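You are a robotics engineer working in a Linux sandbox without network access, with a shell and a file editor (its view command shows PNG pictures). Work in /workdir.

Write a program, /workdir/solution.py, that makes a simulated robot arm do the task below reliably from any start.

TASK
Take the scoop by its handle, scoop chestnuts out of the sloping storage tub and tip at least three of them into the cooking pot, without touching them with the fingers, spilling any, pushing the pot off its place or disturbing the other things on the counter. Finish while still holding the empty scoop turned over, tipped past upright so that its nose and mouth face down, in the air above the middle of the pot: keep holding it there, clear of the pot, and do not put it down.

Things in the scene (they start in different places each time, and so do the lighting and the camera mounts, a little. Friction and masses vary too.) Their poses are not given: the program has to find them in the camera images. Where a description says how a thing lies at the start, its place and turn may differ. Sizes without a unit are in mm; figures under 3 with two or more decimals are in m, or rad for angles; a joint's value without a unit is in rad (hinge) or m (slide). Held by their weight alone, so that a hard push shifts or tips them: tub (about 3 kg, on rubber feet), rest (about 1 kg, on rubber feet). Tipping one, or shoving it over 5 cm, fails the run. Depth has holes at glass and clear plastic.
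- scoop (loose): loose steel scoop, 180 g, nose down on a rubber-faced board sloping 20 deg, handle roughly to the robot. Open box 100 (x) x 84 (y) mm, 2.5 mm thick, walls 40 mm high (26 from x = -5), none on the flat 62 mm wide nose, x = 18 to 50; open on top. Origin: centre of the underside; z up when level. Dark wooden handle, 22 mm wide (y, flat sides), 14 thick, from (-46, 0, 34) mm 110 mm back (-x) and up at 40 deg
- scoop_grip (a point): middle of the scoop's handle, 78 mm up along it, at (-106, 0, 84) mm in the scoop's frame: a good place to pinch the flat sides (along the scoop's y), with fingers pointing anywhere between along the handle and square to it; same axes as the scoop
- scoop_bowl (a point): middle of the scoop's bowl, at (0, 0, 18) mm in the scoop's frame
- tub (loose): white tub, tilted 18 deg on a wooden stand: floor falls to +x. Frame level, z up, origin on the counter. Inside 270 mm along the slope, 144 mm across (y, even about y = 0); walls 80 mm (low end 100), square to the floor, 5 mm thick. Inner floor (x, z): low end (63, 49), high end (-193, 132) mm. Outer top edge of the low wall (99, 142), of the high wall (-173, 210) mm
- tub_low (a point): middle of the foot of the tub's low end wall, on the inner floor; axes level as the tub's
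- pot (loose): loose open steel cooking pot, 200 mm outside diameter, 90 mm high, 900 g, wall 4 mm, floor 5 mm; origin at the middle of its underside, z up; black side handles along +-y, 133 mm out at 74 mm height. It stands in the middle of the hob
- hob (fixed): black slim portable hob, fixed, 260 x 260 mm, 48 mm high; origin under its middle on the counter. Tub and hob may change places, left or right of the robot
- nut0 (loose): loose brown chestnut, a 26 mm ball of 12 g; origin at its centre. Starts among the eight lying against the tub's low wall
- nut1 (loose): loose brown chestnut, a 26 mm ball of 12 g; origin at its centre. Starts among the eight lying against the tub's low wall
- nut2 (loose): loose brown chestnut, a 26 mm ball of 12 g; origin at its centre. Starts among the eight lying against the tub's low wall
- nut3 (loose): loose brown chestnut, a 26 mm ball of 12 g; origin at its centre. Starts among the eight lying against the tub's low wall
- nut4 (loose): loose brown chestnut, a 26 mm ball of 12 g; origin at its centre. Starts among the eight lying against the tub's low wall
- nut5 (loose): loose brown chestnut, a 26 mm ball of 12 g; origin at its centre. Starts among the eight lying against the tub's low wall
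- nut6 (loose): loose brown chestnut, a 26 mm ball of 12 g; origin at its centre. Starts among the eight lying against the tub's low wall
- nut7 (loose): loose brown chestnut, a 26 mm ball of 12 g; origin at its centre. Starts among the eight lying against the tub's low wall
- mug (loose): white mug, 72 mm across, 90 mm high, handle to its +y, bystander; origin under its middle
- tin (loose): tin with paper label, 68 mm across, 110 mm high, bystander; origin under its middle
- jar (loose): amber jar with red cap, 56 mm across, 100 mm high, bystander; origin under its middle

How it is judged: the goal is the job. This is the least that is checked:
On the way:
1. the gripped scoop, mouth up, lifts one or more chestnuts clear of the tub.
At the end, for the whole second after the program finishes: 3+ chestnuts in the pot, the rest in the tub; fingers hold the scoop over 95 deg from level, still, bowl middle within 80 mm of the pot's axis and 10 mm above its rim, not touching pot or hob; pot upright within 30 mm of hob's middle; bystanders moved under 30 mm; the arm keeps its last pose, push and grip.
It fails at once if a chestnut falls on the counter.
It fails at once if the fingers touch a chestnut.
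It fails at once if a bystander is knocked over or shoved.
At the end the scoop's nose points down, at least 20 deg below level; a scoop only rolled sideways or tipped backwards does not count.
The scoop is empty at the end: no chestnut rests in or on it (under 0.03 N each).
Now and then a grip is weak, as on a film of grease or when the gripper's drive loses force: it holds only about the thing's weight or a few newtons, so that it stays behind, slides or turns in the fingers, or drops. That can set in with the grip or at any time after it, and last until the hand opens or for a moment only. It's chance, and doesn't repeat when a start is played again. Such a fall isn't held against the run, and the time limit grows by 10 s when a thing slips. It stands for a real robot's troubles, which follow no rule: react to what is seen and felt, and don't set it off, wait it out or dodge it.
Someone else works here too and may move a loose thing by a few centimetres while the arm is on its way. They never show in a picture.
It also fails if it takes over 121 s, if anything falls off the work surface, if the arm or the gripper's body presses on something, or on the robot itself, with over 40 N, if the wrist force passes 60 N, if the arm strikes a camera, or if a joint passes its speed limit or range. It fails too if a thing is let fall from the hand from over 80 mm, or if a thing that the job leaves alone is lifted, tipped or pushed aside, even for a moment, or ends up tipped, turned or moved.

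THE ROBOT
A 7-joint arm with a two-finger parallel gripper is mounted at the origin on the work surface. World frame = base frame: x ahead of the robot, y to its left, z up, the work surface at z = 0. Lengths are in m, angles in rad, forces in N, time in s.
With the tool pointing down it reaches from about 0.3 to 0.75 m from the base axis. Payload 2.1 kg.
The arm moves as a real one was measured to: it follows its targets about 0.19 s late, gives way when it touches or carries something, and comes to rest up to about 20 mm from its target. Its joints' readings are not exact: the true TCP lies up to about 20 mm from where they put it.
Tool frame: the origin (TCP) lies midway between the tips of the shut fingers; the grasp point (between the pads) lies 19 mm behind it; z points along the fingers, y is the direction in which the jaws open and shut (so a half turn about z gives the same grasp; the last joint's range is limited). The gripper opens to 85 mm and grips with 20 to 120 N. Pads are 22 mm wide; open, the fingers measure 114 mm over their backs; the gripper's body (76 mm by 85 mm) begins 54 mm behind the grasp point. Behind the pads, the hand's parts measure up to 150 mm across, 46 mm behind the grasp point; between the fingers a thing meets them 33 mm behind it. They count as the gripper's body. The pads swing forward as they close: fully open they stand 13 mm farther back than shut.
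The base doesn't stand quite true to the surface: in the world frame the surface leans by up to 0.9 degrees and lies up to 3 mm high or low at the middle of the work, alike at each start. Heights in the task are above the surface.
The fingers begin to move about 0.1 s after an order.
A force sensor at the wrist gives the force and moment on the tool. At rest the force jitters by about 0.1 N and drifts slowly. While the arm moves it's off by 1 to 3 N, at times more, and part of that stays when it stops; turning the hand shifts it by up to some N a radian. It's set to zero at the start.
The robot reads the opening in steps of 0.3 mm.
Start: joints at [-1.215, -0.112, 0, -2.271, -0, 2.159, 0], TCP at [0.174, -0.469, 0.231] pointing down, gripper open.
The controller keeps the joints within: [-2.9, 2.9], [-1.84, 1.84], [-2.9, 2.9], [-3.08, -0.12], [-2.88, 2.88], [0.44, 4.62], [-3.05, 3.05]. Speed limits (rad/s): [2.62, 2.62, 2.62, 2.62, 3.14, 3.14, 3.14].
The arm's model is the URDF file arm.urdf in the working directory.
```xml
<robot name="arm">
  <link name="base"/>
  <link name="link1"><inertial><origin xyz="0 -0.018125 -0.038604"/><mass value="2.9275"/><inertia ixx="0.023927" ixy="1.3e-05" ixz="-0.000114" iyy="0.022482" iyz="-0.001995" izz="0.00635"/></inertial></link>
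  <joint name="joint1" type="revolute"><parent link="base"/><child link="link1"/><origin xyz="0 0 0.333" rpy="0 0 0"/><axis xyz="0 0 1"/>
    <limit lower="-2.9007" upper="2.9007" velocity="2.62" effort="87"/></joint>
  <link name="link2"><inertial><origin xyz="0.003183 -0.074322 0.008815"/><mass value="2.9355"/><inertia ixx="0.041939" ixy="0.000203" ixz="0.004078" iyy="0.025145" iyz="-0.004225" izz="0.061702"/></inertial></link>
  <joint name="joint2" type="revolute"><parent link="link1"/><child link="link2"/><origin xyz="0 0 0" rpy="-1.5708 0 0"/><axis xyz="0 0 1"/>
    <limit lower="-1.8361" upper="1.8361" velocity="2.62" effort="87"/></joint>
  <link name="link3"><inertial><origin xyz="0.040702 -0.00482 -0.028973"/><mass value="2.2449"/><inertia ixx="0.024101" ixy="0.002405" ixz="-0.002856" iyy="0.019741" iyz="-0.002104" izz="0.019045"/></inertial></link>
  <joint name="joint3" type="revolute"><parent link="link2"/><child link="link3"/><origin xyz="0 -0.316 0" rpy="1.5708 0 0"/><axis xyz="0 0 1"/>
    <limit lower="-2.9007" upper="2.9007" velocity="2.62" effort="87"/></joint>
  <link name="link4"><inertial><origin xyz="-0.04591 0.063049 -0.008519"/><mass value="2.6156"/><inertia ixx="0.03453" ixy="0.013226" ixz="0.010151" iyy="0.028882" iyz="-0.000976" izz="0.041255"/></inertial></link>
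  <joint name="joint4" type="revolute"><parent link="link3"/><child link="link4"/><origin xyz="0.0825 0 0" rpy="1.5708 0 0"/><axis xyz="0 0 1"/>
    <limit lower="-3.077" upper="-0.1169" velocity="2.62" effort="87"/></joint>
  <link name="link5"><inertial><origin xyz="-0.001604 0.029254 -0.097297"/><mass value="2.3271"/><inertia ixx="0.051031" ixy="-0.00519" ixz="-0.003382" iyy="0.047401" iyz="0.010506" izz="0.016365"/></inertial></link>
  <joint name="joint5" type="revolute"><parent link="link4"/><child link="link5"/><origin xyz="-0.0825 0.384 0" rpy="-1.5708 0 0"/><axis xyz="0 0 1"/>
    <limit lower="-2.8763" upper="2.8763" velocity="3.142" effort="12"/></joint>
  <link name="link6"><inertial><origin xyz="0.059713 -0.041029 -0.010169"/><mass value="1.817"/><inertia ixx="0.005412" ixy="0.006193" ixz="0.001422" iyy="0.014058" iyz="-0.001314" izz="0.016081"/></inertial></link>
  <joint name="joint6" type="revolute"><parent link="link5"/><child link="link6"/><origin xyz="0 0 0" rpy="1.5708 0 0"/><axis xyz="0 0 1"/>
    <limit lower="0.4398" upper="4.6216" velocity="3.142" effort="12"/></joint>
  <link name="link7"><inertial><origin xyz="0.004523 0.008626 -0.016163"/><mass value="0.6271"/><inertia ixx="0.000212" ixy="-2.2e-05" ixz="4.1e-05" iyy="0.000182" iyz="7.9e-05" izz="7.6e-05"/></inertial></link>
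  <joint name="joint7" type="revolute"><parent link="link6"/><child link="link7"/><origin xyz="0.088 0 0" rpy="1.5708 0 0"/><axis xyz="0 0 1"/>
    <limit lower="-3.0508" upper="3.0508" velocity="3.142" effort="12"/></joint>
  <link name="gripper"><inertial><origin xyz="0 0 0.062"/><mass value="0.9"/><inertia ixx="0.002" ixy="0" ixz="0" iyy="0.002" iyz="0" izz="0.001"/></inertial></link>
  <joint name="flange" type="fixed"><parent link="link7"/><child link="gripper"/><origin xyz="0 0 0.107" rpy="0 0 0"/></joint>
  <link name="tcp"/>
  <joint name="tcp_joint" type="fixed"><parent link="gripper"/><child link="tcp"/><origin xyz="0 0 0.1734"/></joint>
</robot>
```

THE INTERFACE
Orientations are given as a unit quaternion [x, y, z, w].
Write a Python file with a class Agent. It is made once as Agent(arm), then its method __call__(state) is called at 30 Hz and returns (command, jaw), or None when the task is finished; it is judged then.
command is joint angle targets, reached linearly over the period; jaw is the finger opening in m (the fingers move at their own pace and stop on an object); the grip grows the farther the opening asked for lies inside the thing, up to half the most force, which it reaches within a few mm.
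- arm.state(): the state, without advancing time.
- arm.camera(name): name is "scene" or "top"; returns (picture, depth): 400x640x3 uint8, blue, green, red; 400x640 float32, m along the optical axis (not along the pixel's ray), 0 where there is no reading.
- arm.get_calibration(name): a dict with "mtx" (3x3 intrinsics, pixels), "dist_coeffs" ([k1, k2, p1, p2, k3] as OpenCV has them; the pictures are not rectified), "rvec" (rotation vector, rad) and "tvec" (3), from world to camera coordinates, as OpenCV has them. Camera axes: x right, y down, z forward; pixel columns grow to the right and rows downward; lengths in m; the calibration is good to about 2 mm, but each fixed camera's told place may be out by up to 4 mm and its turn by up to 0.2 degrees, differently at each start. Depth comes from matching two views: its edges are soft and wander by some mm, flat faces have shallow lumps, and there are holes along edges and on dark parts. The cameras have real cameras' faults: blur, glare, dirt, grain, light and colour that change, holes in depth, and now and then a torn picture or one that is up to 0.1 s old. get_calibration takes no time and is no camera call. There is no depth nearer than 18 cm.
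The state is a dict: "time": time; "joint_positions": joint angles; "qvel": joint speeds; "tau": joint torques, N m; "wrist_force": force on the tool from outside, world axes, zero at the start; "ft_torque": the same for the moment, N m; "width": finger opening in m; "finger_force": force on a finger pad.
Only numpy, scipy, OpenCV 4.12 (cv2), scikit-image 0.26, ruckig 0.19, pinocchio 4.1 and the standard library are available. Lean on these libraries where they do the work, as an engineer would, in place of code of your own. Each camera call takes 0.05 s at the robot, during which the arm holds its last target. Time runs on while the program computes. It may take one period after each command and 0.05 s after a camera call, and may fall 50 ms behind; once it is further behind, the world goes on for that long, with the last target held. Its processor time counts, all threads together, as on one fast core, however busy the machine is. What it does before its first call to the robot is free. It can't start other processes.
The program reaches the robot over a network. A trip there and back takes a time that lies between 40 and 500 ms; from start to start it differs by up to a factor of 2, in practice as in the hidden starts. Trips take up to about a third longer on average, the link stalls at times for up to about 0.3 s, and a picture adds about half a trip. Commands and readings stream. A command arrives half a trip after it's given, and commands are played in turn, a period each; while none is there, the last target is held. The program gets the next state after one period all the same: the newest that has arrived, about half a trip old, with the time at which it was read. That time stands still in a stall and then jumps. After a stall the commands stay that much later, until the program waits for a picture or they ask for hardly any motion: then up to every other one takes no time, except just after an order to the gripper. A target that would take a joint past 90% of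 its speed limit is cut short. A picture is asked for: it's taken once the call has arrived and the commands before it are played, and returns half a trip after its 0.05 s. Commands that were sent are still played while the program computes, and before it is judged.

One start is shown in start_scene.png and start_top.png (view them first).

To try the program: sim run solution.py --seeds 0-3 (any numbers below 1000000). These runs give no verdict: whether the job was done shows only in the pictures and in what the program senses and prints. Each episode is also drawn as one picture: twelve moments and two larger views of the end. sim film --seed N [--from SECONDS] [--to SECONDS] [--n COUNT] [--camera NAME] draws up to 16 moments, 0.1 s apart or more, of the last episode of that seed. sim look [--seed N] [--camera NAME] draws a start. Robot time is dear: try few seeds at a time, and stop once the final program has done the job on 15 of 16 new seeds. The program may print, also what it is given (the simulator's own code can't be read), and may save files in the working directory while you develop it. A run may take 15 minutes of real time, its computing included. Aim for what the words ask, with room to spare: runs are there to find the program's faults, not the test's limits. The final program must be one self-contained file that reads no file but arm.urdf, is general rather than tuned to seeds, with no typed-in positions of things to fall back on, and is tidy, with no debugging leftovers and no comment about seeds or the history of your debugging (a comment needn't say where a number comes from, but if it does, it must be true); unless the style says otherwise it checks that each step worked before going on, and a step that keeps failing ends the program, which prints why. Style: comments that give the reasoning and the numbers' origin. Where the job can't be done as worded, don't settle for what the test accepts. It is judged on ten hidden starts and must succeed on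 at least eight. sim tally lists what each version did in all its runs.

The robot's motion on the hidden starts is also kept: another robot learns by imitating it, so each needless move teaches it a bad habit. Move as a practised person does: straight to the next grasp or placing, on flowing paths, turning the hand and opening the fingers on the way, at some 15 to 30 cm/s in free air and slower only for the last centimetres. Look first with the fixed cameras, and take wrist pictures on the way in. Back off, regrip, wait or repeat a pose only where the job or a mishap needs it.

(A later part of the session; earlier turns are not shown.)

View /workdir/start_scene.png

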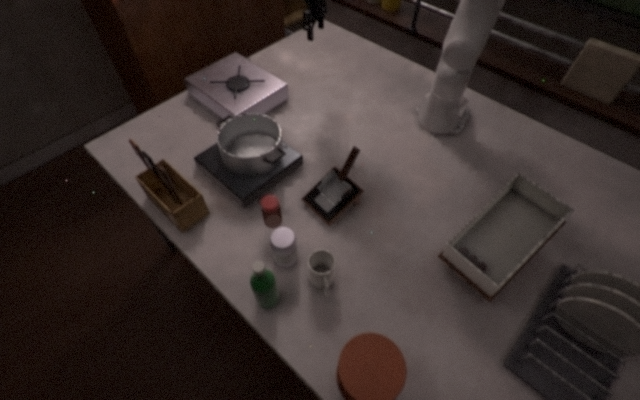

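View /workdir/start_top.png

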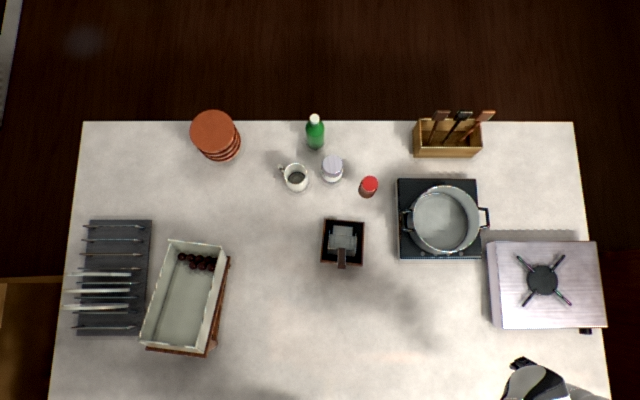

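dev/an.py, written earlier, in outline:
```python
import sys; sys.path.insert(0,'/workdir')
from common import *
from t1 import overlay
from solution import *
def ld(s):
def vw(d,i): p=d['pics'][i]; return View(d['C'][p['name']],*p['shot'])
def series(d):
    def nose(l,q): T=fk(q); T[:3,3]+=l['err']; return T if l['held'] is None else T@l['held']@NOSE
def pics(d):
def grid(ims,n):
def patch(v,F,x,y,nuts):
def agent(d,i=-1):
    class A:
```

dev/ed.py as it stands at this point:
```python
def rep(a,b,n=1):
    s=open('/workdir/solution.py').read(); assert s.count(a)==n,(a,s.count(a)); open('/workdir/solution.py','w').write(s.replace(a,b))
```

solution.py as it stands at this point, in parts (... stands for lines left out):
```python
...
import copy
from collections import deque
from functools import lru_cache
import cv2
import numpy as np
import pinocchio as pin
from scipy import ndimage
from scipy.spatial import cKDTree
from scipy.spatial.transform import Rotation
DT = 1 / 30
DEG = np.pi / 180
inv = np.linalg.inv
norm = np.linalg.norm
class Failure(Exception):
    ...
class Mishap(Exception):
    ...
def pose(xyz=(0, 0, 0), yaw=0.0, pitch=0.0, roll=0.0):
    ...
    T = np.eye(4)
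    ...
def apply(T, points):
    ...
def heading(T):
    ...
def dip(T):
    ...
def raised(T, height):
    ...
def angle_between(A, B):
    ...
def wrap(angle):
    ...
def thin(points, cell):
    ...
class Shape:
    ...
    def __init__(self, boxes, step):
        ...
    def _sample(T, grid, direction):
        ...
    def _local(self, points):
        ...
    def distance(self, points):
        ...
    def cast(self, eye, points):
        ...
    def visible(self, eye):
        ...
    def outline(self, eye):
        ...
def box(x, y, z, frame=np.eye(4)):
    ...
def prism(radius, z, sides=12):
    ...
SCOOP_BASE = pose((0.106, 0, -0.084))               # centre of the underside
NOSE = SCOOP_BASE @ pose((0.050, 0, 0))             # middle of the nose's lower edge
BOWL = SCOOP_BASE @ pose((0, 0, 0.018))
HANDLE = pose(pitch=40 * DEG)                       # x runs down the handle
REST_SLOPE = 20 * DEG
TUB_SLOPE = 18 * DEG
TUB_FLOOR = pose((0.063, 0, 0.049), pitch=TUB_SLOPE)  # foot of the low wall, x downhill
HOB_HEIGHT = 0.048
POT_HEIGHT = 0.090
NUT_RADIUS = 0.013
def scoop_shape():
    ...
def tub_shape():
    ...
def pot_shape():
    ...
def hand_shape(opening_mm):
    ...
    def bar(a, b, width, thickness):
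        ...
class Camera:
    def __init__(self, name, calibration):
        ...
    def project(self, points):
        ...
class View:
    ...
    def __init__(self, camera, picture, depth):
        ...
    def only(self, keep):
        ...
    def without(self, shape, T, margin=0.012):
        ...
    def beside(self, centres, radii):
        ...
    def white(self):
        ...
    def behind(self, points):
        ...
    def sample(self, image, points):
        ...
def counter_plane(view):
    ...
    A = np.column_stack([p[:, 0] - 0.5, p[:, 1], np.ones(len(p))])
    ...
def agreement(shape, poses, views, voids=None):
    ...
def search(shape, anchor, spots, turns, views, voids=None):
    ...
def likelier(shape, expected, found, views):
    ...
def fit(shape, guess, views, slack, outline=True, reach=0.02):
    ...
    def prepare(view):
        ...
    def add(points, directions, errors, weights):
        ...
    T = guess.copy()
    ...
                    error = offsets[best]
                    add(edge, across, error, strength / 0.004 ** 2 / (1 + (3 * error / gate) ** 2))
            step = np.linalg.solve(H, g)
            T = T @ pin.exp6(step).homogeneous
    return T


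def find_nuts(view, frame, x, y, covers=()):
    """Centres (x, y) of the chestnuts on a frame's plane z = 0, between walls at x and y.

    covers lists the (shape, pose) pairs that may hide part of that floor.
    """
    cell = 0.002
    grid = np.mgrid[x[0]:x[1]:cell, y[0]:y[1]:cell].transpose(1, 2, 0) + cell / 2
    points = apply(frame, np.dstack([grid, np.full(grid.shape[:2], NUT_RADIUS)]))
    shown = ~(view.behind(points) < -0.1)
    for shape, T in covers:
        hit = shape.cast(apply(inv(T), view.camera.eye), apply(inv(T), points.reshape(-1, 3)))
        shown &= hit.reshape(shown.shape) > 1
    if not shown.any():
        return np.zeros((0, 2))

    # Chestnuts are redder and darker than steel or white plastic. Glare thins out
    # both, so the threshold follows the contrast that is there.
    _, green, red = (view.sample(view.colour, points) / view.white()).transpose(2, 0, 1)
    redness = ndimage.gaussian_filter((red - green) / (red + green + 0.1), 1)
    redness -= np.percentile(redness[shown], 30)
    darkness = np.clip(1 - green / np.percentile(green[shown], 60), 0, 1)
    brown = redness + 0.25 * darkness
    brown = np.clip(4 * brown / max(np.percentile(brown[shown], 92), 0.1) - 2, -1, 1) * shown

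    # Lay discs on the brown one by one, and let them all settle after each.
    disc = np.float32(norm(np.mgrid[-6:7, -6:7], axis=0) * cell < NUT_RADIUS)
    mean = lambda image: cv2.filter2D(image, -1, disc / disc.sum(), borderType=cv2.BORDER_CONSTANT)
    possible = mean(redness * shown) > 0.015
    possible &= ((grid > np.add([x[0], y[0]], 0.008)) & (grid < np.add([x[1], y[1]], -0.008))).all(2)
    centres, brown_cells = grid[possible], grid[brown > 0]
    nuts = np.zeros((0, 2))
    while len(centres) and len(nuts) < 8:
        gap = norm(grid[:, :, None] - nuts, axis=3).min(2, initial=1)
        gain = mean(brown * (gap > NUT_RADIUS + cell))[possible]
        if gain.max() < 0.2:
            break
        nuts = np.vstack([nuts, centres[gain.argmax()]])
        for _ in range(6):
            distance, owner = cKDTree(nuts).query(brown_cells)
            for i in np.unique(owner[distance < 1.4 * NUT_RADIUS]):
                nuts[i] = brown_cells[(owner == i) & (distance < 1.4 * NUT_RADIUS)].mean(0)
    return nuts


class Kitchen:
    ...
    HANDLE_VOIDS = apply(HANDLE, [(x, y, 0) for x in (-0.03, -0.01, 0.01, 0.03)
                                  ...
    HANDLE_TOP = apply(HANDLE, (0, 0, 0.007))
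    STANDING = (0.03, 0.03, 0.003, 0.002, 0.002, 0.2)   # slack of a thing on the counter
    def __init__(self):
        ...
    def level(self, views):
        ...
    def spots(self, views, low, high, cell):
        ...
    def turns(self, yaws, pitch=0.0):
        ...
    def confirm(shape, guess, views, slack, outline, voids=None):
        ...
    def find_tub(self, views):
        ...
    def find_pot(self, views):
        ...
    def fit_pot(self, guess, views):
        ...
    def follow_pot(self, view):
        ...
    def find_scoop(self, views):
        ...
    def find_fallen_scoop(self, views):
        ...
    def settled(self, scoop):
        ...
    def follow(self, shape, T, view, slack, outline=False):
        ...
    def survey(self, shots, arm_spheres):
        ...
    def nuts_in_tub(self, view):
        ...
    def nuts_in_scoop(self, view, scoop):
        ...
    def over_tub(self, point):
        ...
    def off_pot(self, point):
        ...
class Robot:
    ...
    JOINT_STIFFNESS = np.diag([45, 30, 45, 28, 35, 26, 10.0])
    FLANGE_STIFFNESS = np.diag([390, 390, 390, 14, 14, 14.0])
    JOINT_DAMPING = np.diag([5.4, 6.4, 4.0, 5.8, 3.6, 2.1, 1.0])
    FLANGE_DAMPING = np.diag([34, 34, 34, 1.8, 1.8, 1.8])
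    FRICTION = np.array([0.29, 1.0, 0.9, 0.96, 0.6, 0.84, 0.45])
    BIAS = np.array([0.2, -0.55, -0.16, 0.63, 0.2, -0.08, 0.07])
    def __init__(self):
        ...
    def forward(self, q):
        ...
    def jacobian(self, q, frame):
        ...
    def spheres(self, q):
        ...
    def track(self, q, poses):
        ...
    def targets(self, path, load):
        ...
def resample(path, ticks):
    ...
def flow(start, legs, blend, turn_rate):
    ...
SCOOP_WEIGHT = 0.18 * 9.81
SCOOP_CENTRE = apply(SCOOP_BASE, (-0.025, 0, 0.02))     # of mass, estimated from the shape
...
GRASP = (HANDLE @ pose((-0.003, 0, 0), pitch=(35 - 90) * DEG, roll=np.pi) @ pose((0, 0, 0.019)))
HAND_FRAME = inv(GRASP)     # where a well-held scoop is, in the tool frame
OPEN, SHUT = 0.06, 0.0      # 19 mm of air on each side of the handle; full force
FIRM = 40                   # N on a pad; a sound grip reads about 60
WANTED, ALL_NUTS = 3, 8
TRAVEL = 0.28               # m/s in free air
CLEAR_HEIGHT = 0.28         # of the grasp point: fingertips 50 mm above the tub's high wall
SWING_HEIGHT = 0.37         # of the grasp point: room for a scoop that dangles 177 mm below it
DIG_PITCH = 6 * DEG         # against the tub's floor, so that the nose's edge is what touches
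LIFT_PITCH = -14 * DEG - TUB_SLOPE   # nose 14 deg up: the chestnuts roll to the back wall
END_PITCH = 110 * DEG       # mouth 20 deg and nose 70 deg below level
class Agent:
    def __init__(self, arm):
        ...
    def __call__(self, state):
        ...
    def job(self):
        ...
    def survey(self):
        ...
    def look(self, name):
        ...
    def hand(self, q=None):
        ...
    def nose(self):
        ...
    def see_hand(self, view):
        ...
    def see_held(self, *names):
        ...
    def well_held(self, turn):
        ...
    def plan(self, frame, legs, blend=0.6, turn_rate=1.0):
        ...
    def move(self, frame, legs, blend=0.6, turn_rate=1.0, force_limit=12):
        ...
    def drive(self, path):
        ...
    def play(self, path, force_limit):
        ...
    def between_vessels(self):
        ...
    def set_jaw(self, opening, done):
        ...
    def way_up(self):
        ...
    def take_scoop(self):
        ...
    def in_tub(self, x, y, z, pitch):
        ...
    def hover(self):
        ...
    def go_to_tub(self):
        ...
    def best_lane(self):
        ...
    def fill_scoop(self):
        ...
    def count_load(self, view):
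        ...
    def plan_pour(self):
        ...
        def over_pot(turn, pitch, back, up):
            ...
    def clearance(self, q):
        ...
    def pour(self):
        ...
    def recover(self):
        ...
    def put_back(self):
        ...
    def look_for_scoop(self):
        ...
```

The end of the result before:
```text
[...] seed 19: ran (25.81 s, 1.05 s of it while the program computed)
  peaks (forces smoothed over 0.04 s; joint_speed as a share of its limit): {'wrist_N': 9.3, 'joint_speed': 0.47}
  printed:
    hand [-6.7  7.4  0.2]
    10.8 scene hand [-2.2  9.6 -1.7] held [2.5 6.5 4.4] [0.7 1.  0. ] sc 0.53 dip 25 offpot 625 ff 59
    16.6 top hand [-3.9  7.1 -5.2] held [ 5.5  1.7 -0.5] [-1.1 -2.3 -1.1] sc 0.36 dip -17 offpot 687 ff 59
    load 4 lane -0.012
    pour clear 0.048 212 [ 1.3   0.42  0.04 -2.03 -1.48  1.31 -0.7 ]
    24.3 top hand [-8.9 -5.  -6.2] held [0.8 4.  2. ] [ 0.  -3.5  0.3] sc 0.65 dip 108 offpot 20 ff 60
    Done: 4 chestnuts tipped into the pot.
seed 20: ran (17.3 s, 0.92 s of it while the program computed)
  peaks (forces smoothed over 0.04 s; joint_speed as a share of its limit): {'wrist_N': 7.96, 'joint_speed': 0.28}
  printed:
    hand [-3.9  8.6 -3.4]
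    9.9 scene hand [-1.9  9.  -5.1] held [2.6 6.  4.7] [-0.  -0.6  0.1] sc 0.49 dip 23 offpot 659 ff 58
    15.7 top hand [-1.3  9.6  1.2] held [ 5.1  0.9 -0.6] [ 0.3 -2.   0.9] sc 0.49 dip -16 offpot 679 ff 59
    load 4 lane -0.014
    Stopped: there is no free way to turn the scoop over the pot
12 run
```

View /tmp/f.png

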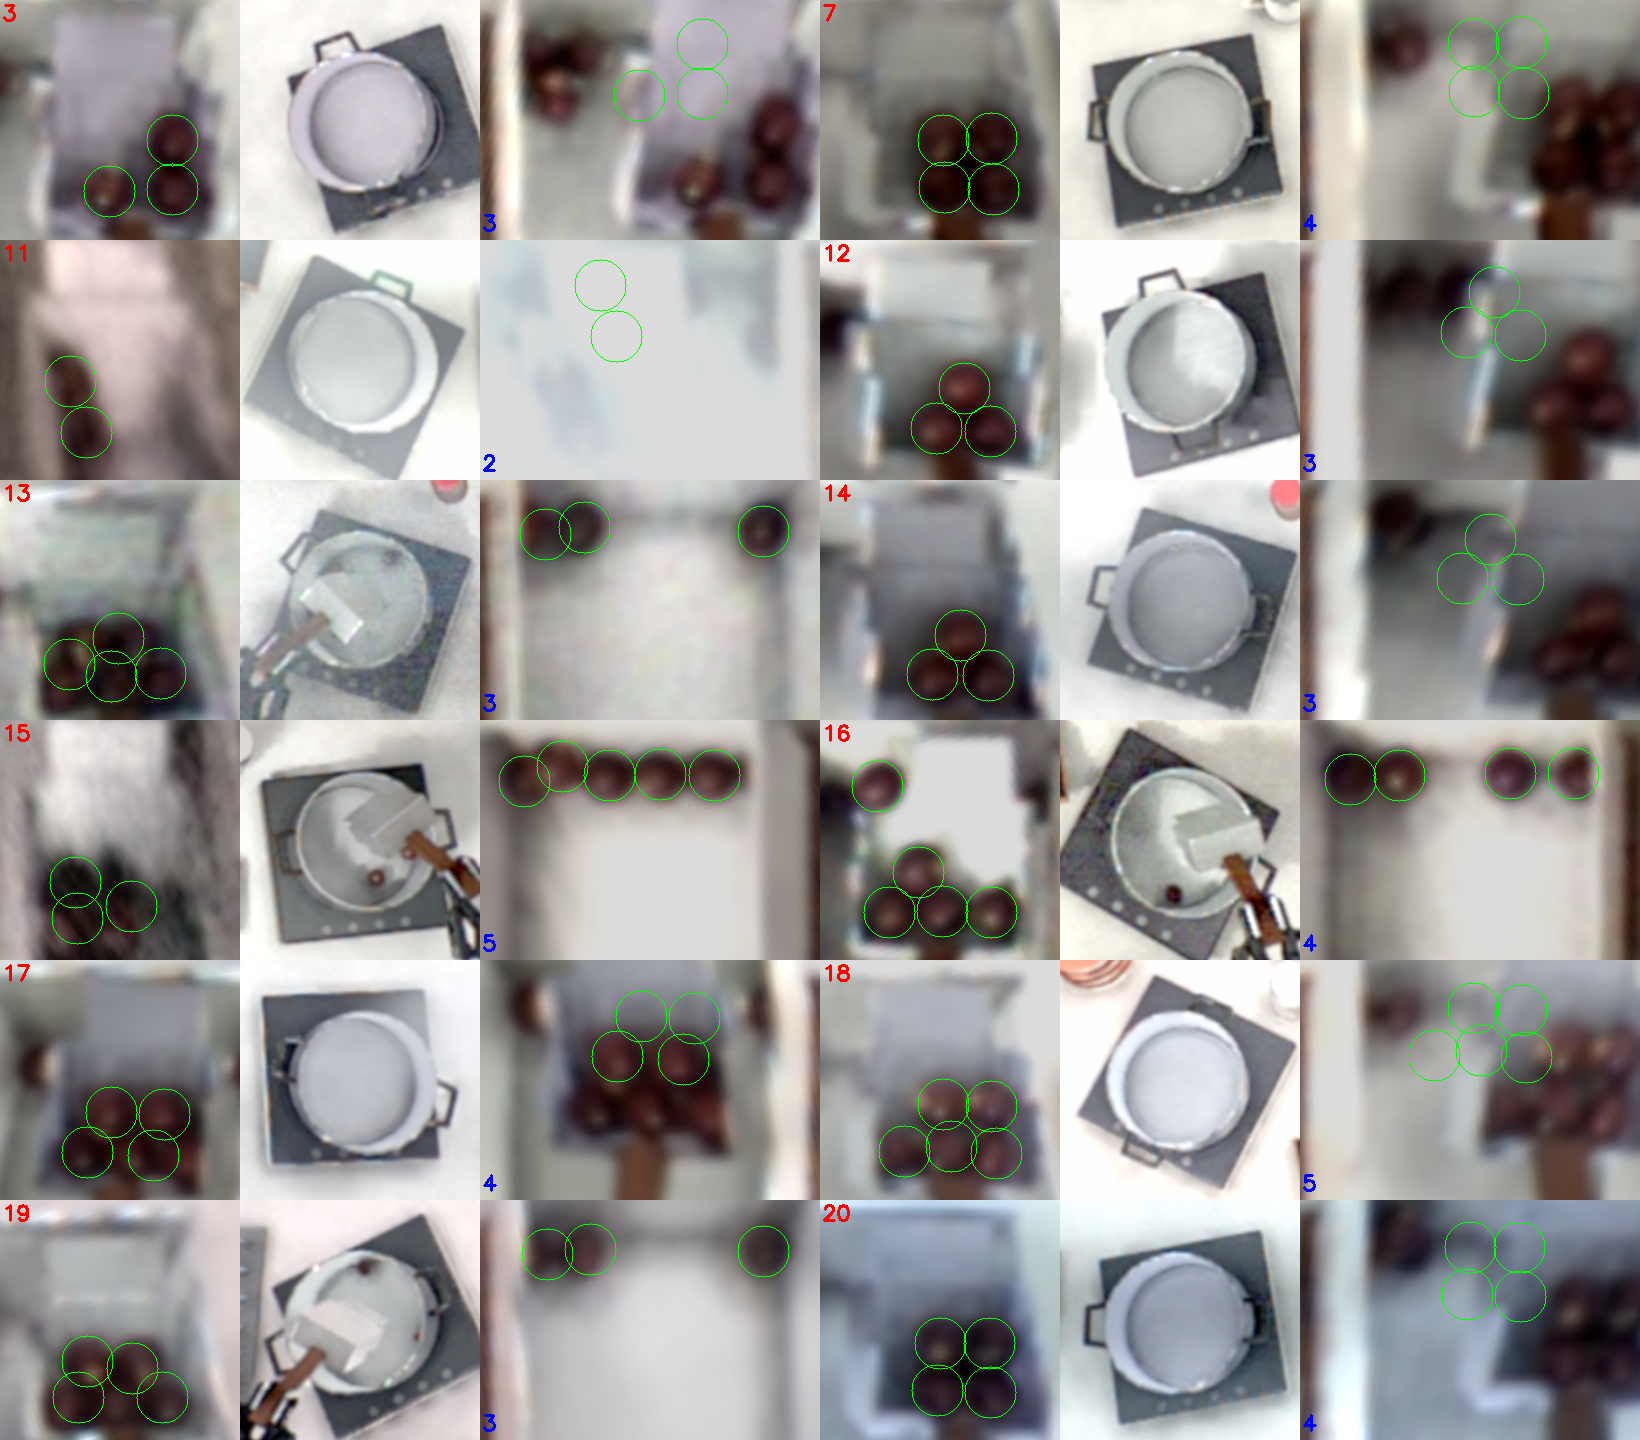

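```bash
cd /workdir; export OMP_NUM_THREADS=1 OPENBLAS_NUM_THREADS=1; cp /tmp/p.png /tmp/c.png; cat > dev/t8.py <<'E'
from an import *
for s in (3,12,17):
    d=ld(s); a=agent(d); P=a.kitchen.things.data; P=P[(P[:,2]>.27)&(norm(P[:,:2],axis=1)<.7)]; c,r=a.robot.spheres(d['pics'][0]['st']['joint_positions']); D=norm(P[:,None]-c,axis=2)-r
    print(s,len(P),P[::len(P)//4+1],np.bincount(D.argmin(1)),D.min(1).max())
print(c)
d=ld(11); ims=[]
for i in (0,4,6,7): ims.append(d['pics'][i]['shot'][0])
ims.append(ld(15)['pics'][0]['shot'][0]); ims.append(cv2.convertScaleAbs(d['pics'][5]['shot'][0],alpha=2.5))
cv2.imwrite('/tmp/b.png',grid(ims,2))
E
python dev/t8.py; python dev/an.py 11 15
```

View /tmp/b.png

View /tmp/a.png

View /tmp/c.png

```text
3 96 [[ 0.25 -0.42  0.39]
 [ 0.28 -0.35  0.51]
 [ 0.27 -0.34  0.53]
 [ 0.26 -0.37  0.55]] [ 0  1  0  0  0 49 46] 0.05751609552725366
12 96 [[ 0.24 -0.43  0.27]
 [ 0.27 -0.34  0.5 ]
 [ 0.27 -0.34  0.53]
 [ 0.26 -0.37  0.55]] [ 0  7  0  0  0 46 43] 0.05840425085679364
17 88 [[ 0.27 -0.35  0.48]
 [ 0.27 -0.38  0.52]
 [ 0.26 -0.33  0.52]
 [ 0.27 -0.36  0.54]] [ 0  0  0  0  0 44 44] 0.05883232528903047
[[ 0.17 -0.47  0.27]
 [ 0.17 -0.47  0.34]
 [ 0.17 -0.47  0.42]
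 [ 0.17 -0.47  0.49]
 [ 0.17 -0.47  0.55]
 [ 0.14 -0.39  0.51]
 [ 0.11 -0.3   0.55]
 [ 0.08 -0.22  0.58]
 [ 0.05 -0.13  0.62]
 [ 0.02 -0.04  0.66]
 [ 0.02 -0.04  0.66]
 [ 0.01 -0.03  0.58]
 [ 0.01 -0.02  0.49]
 [ 0.   -0.01  0.41]
 [ 0.    0.    0.33]
 [ 0.    0.    0.33]
 [ 0.    0.    0.25]
 [ 0.    0.    0.17]
 [ 0.    0.    0.08]
 [ 0.    0.    0.  ]]
```

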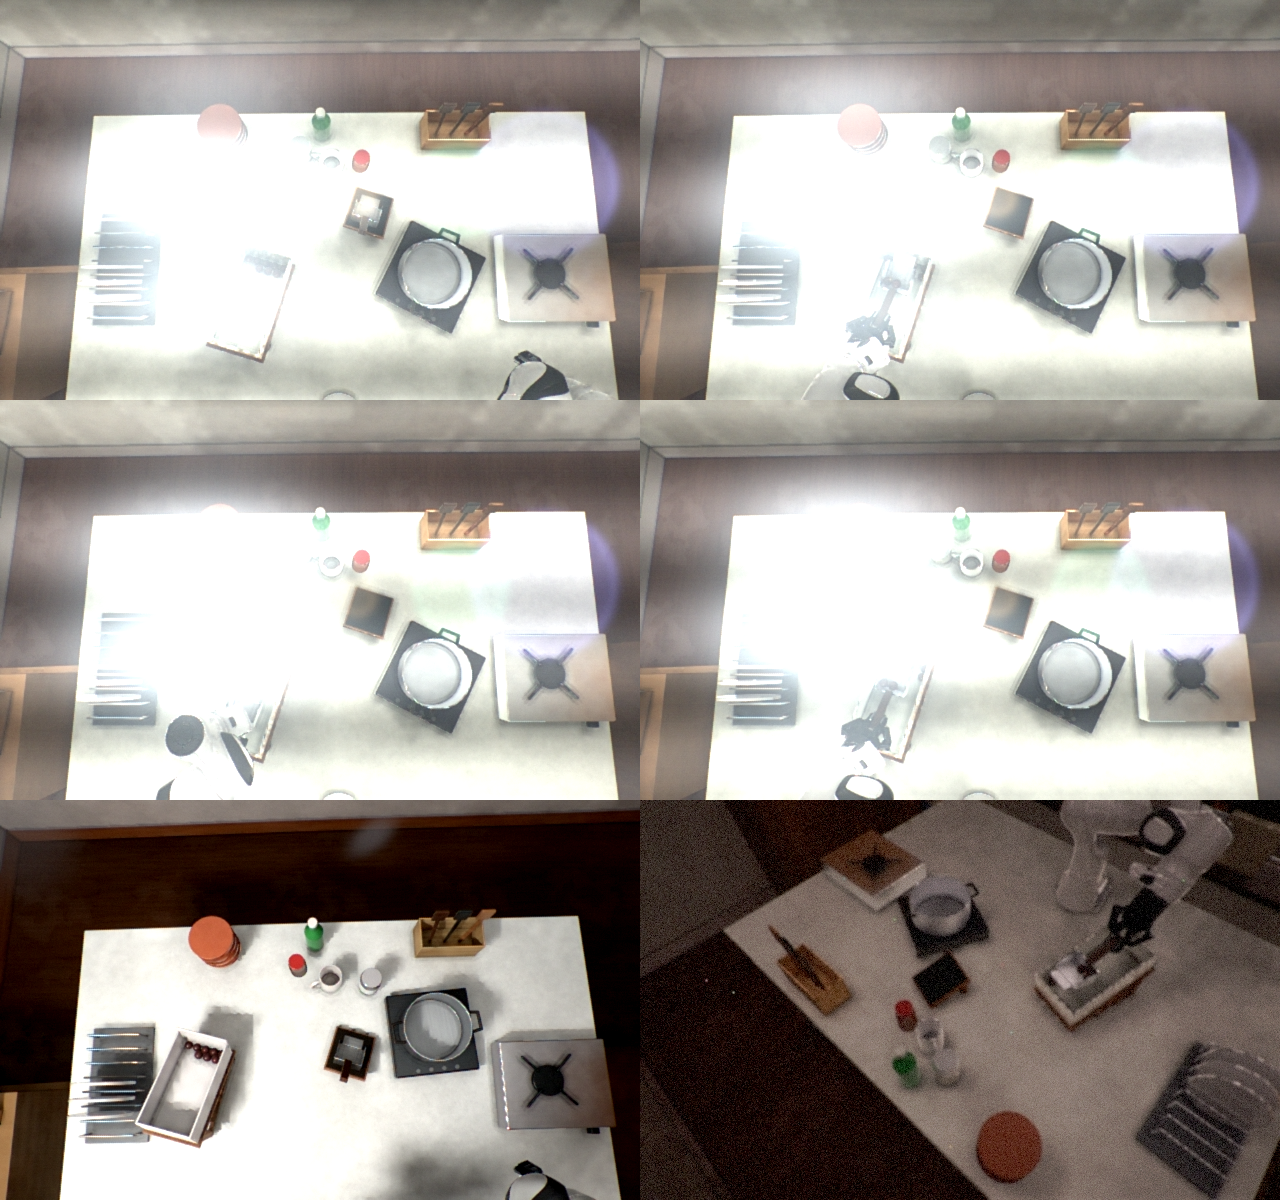

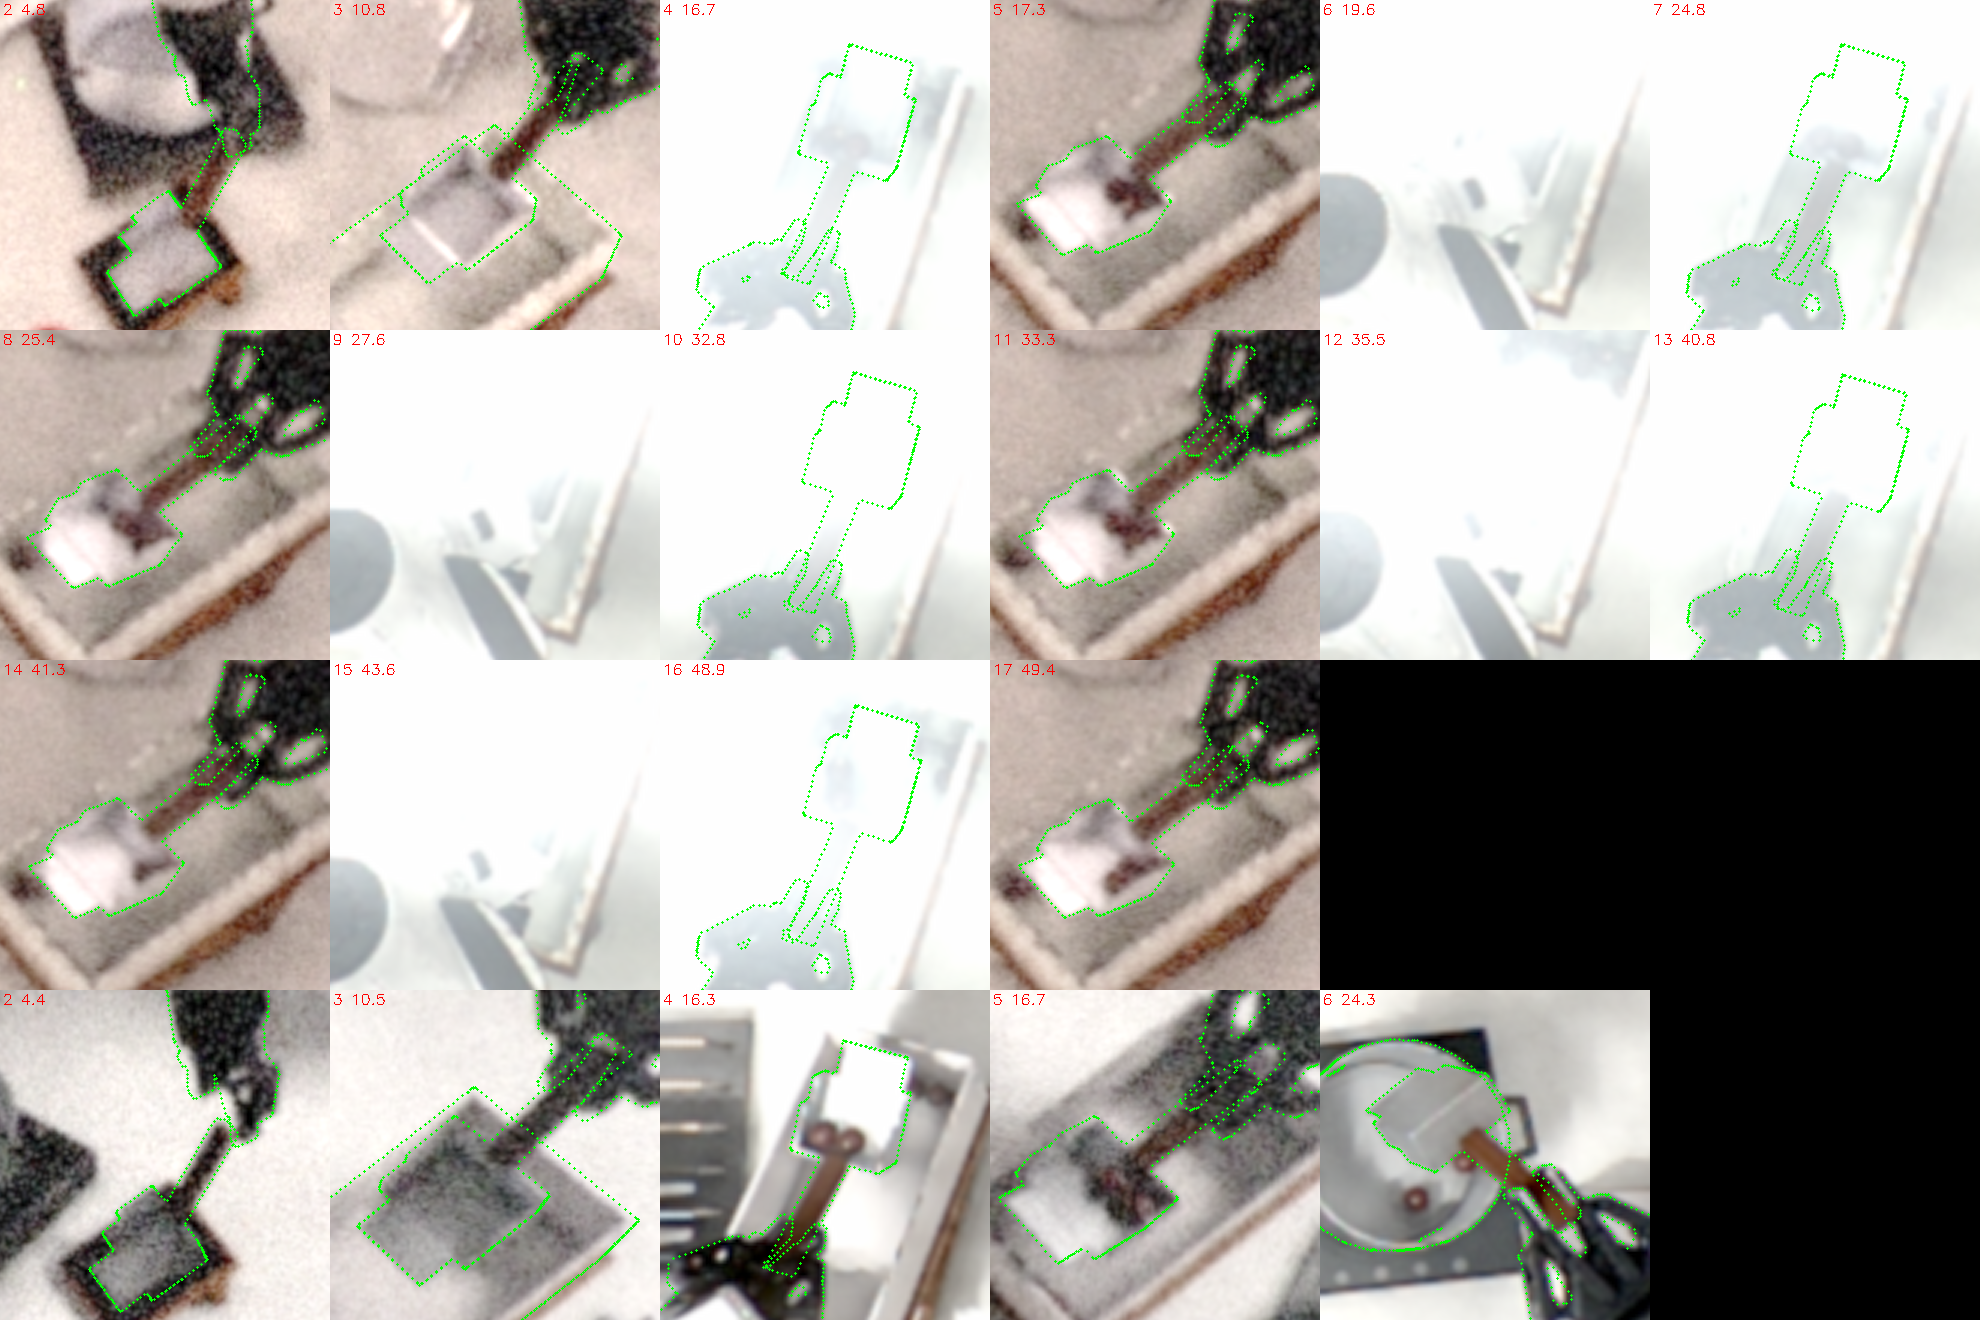

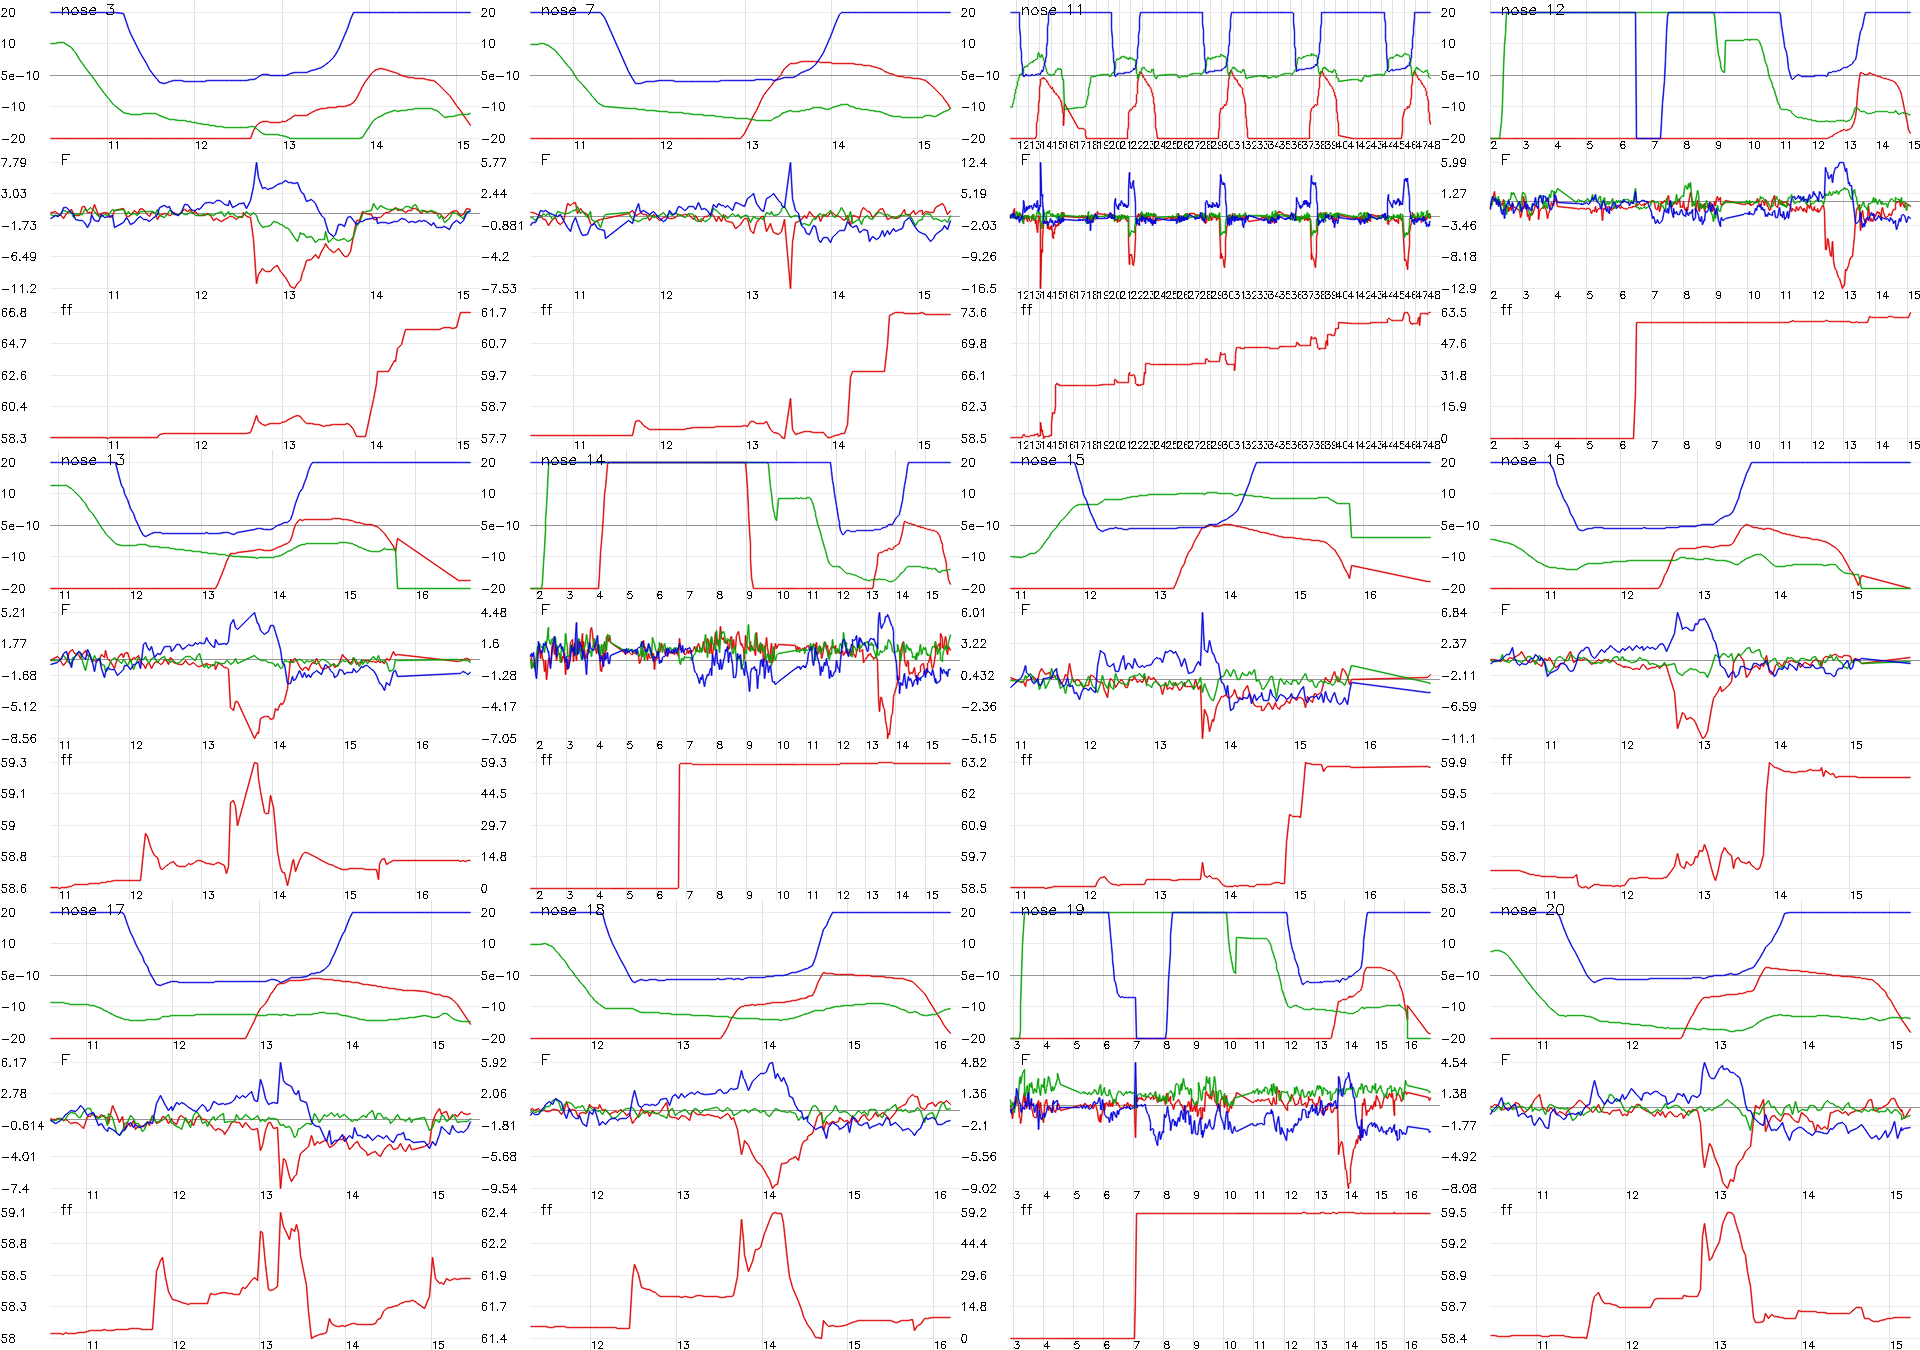

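```bash
cd /workdir/dev; export OMP_NUM_THREADS=1 OPENBLAS_NUM_THREADS=1; python - <<'E'
from ed import rep
rep('''    # Chestnuts are redder and darker than steel or white plastic. Glare thins out
    # both, so the threshold follows the contrast that is there.
''','''    # Chestnuts are both redder and darker than steel or white plastic; a shadow is only
    # darker. Glare thins out the colour, so redness is taken against the most there is.
''')
rep('''    redness -= np.percentile(redness[shown], 30)
    darkness = np.clip(1 - green / np.percentile(green[shown], 60), 0, 1)
    brown = redness + 0.25 * darkness
    brown = np.clip(4 * brown / max(np.percentile(brown[shown], 92), 0.1) - 2, -1, 1) * shown
''','''    redness -= np.percentile(redness[shown], 30)
    redness /= max(np.percentile(redness[shown], 95), faintest)
    dark = green < np.percentile(green[shown], 65)
    brown = np.where(dark, np.clip(5 * (redness - 0.4), -1, 1), -0.5) * shown
''')
rep('''    possible = mean(redness * shown) > 0.015
    possible &= ((''','''    possible = ((''')
rep("def find_nuts(view, frame, x, y, covers=()):","def find_nuts(view, frame, x, y, covers, faintest=0.06):")
E
cat > t9.py <<'E'
from an import *
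A=[];B=[]
for s in sys.argv[1:]:
    d=ld(s)
    for j,(i,F,a,r) in enumerate(d['nuts']):
        if s=='11' and j>7: break
        v=vw(d,i); n=find_nuts(v,F,*a[:3],.008 if j==0 else .06); im=cv2.resize(patch(v,F,*a[:2],n),None,fx=.7,fy=.7,interpolation=cv2.INTER_AREA); cv2.putText(im,s+v.camera.name[0],(2,14),0,.5,(0,0,255),2); (A if a[0][1]>.01 else B).append(im)
cv2.imwrite('/tmp/a.png',np.vstack([grid(A,7),grid(B,7)]))
E
python t9.py $(seq 3 20)
```

View /tmp/a.png

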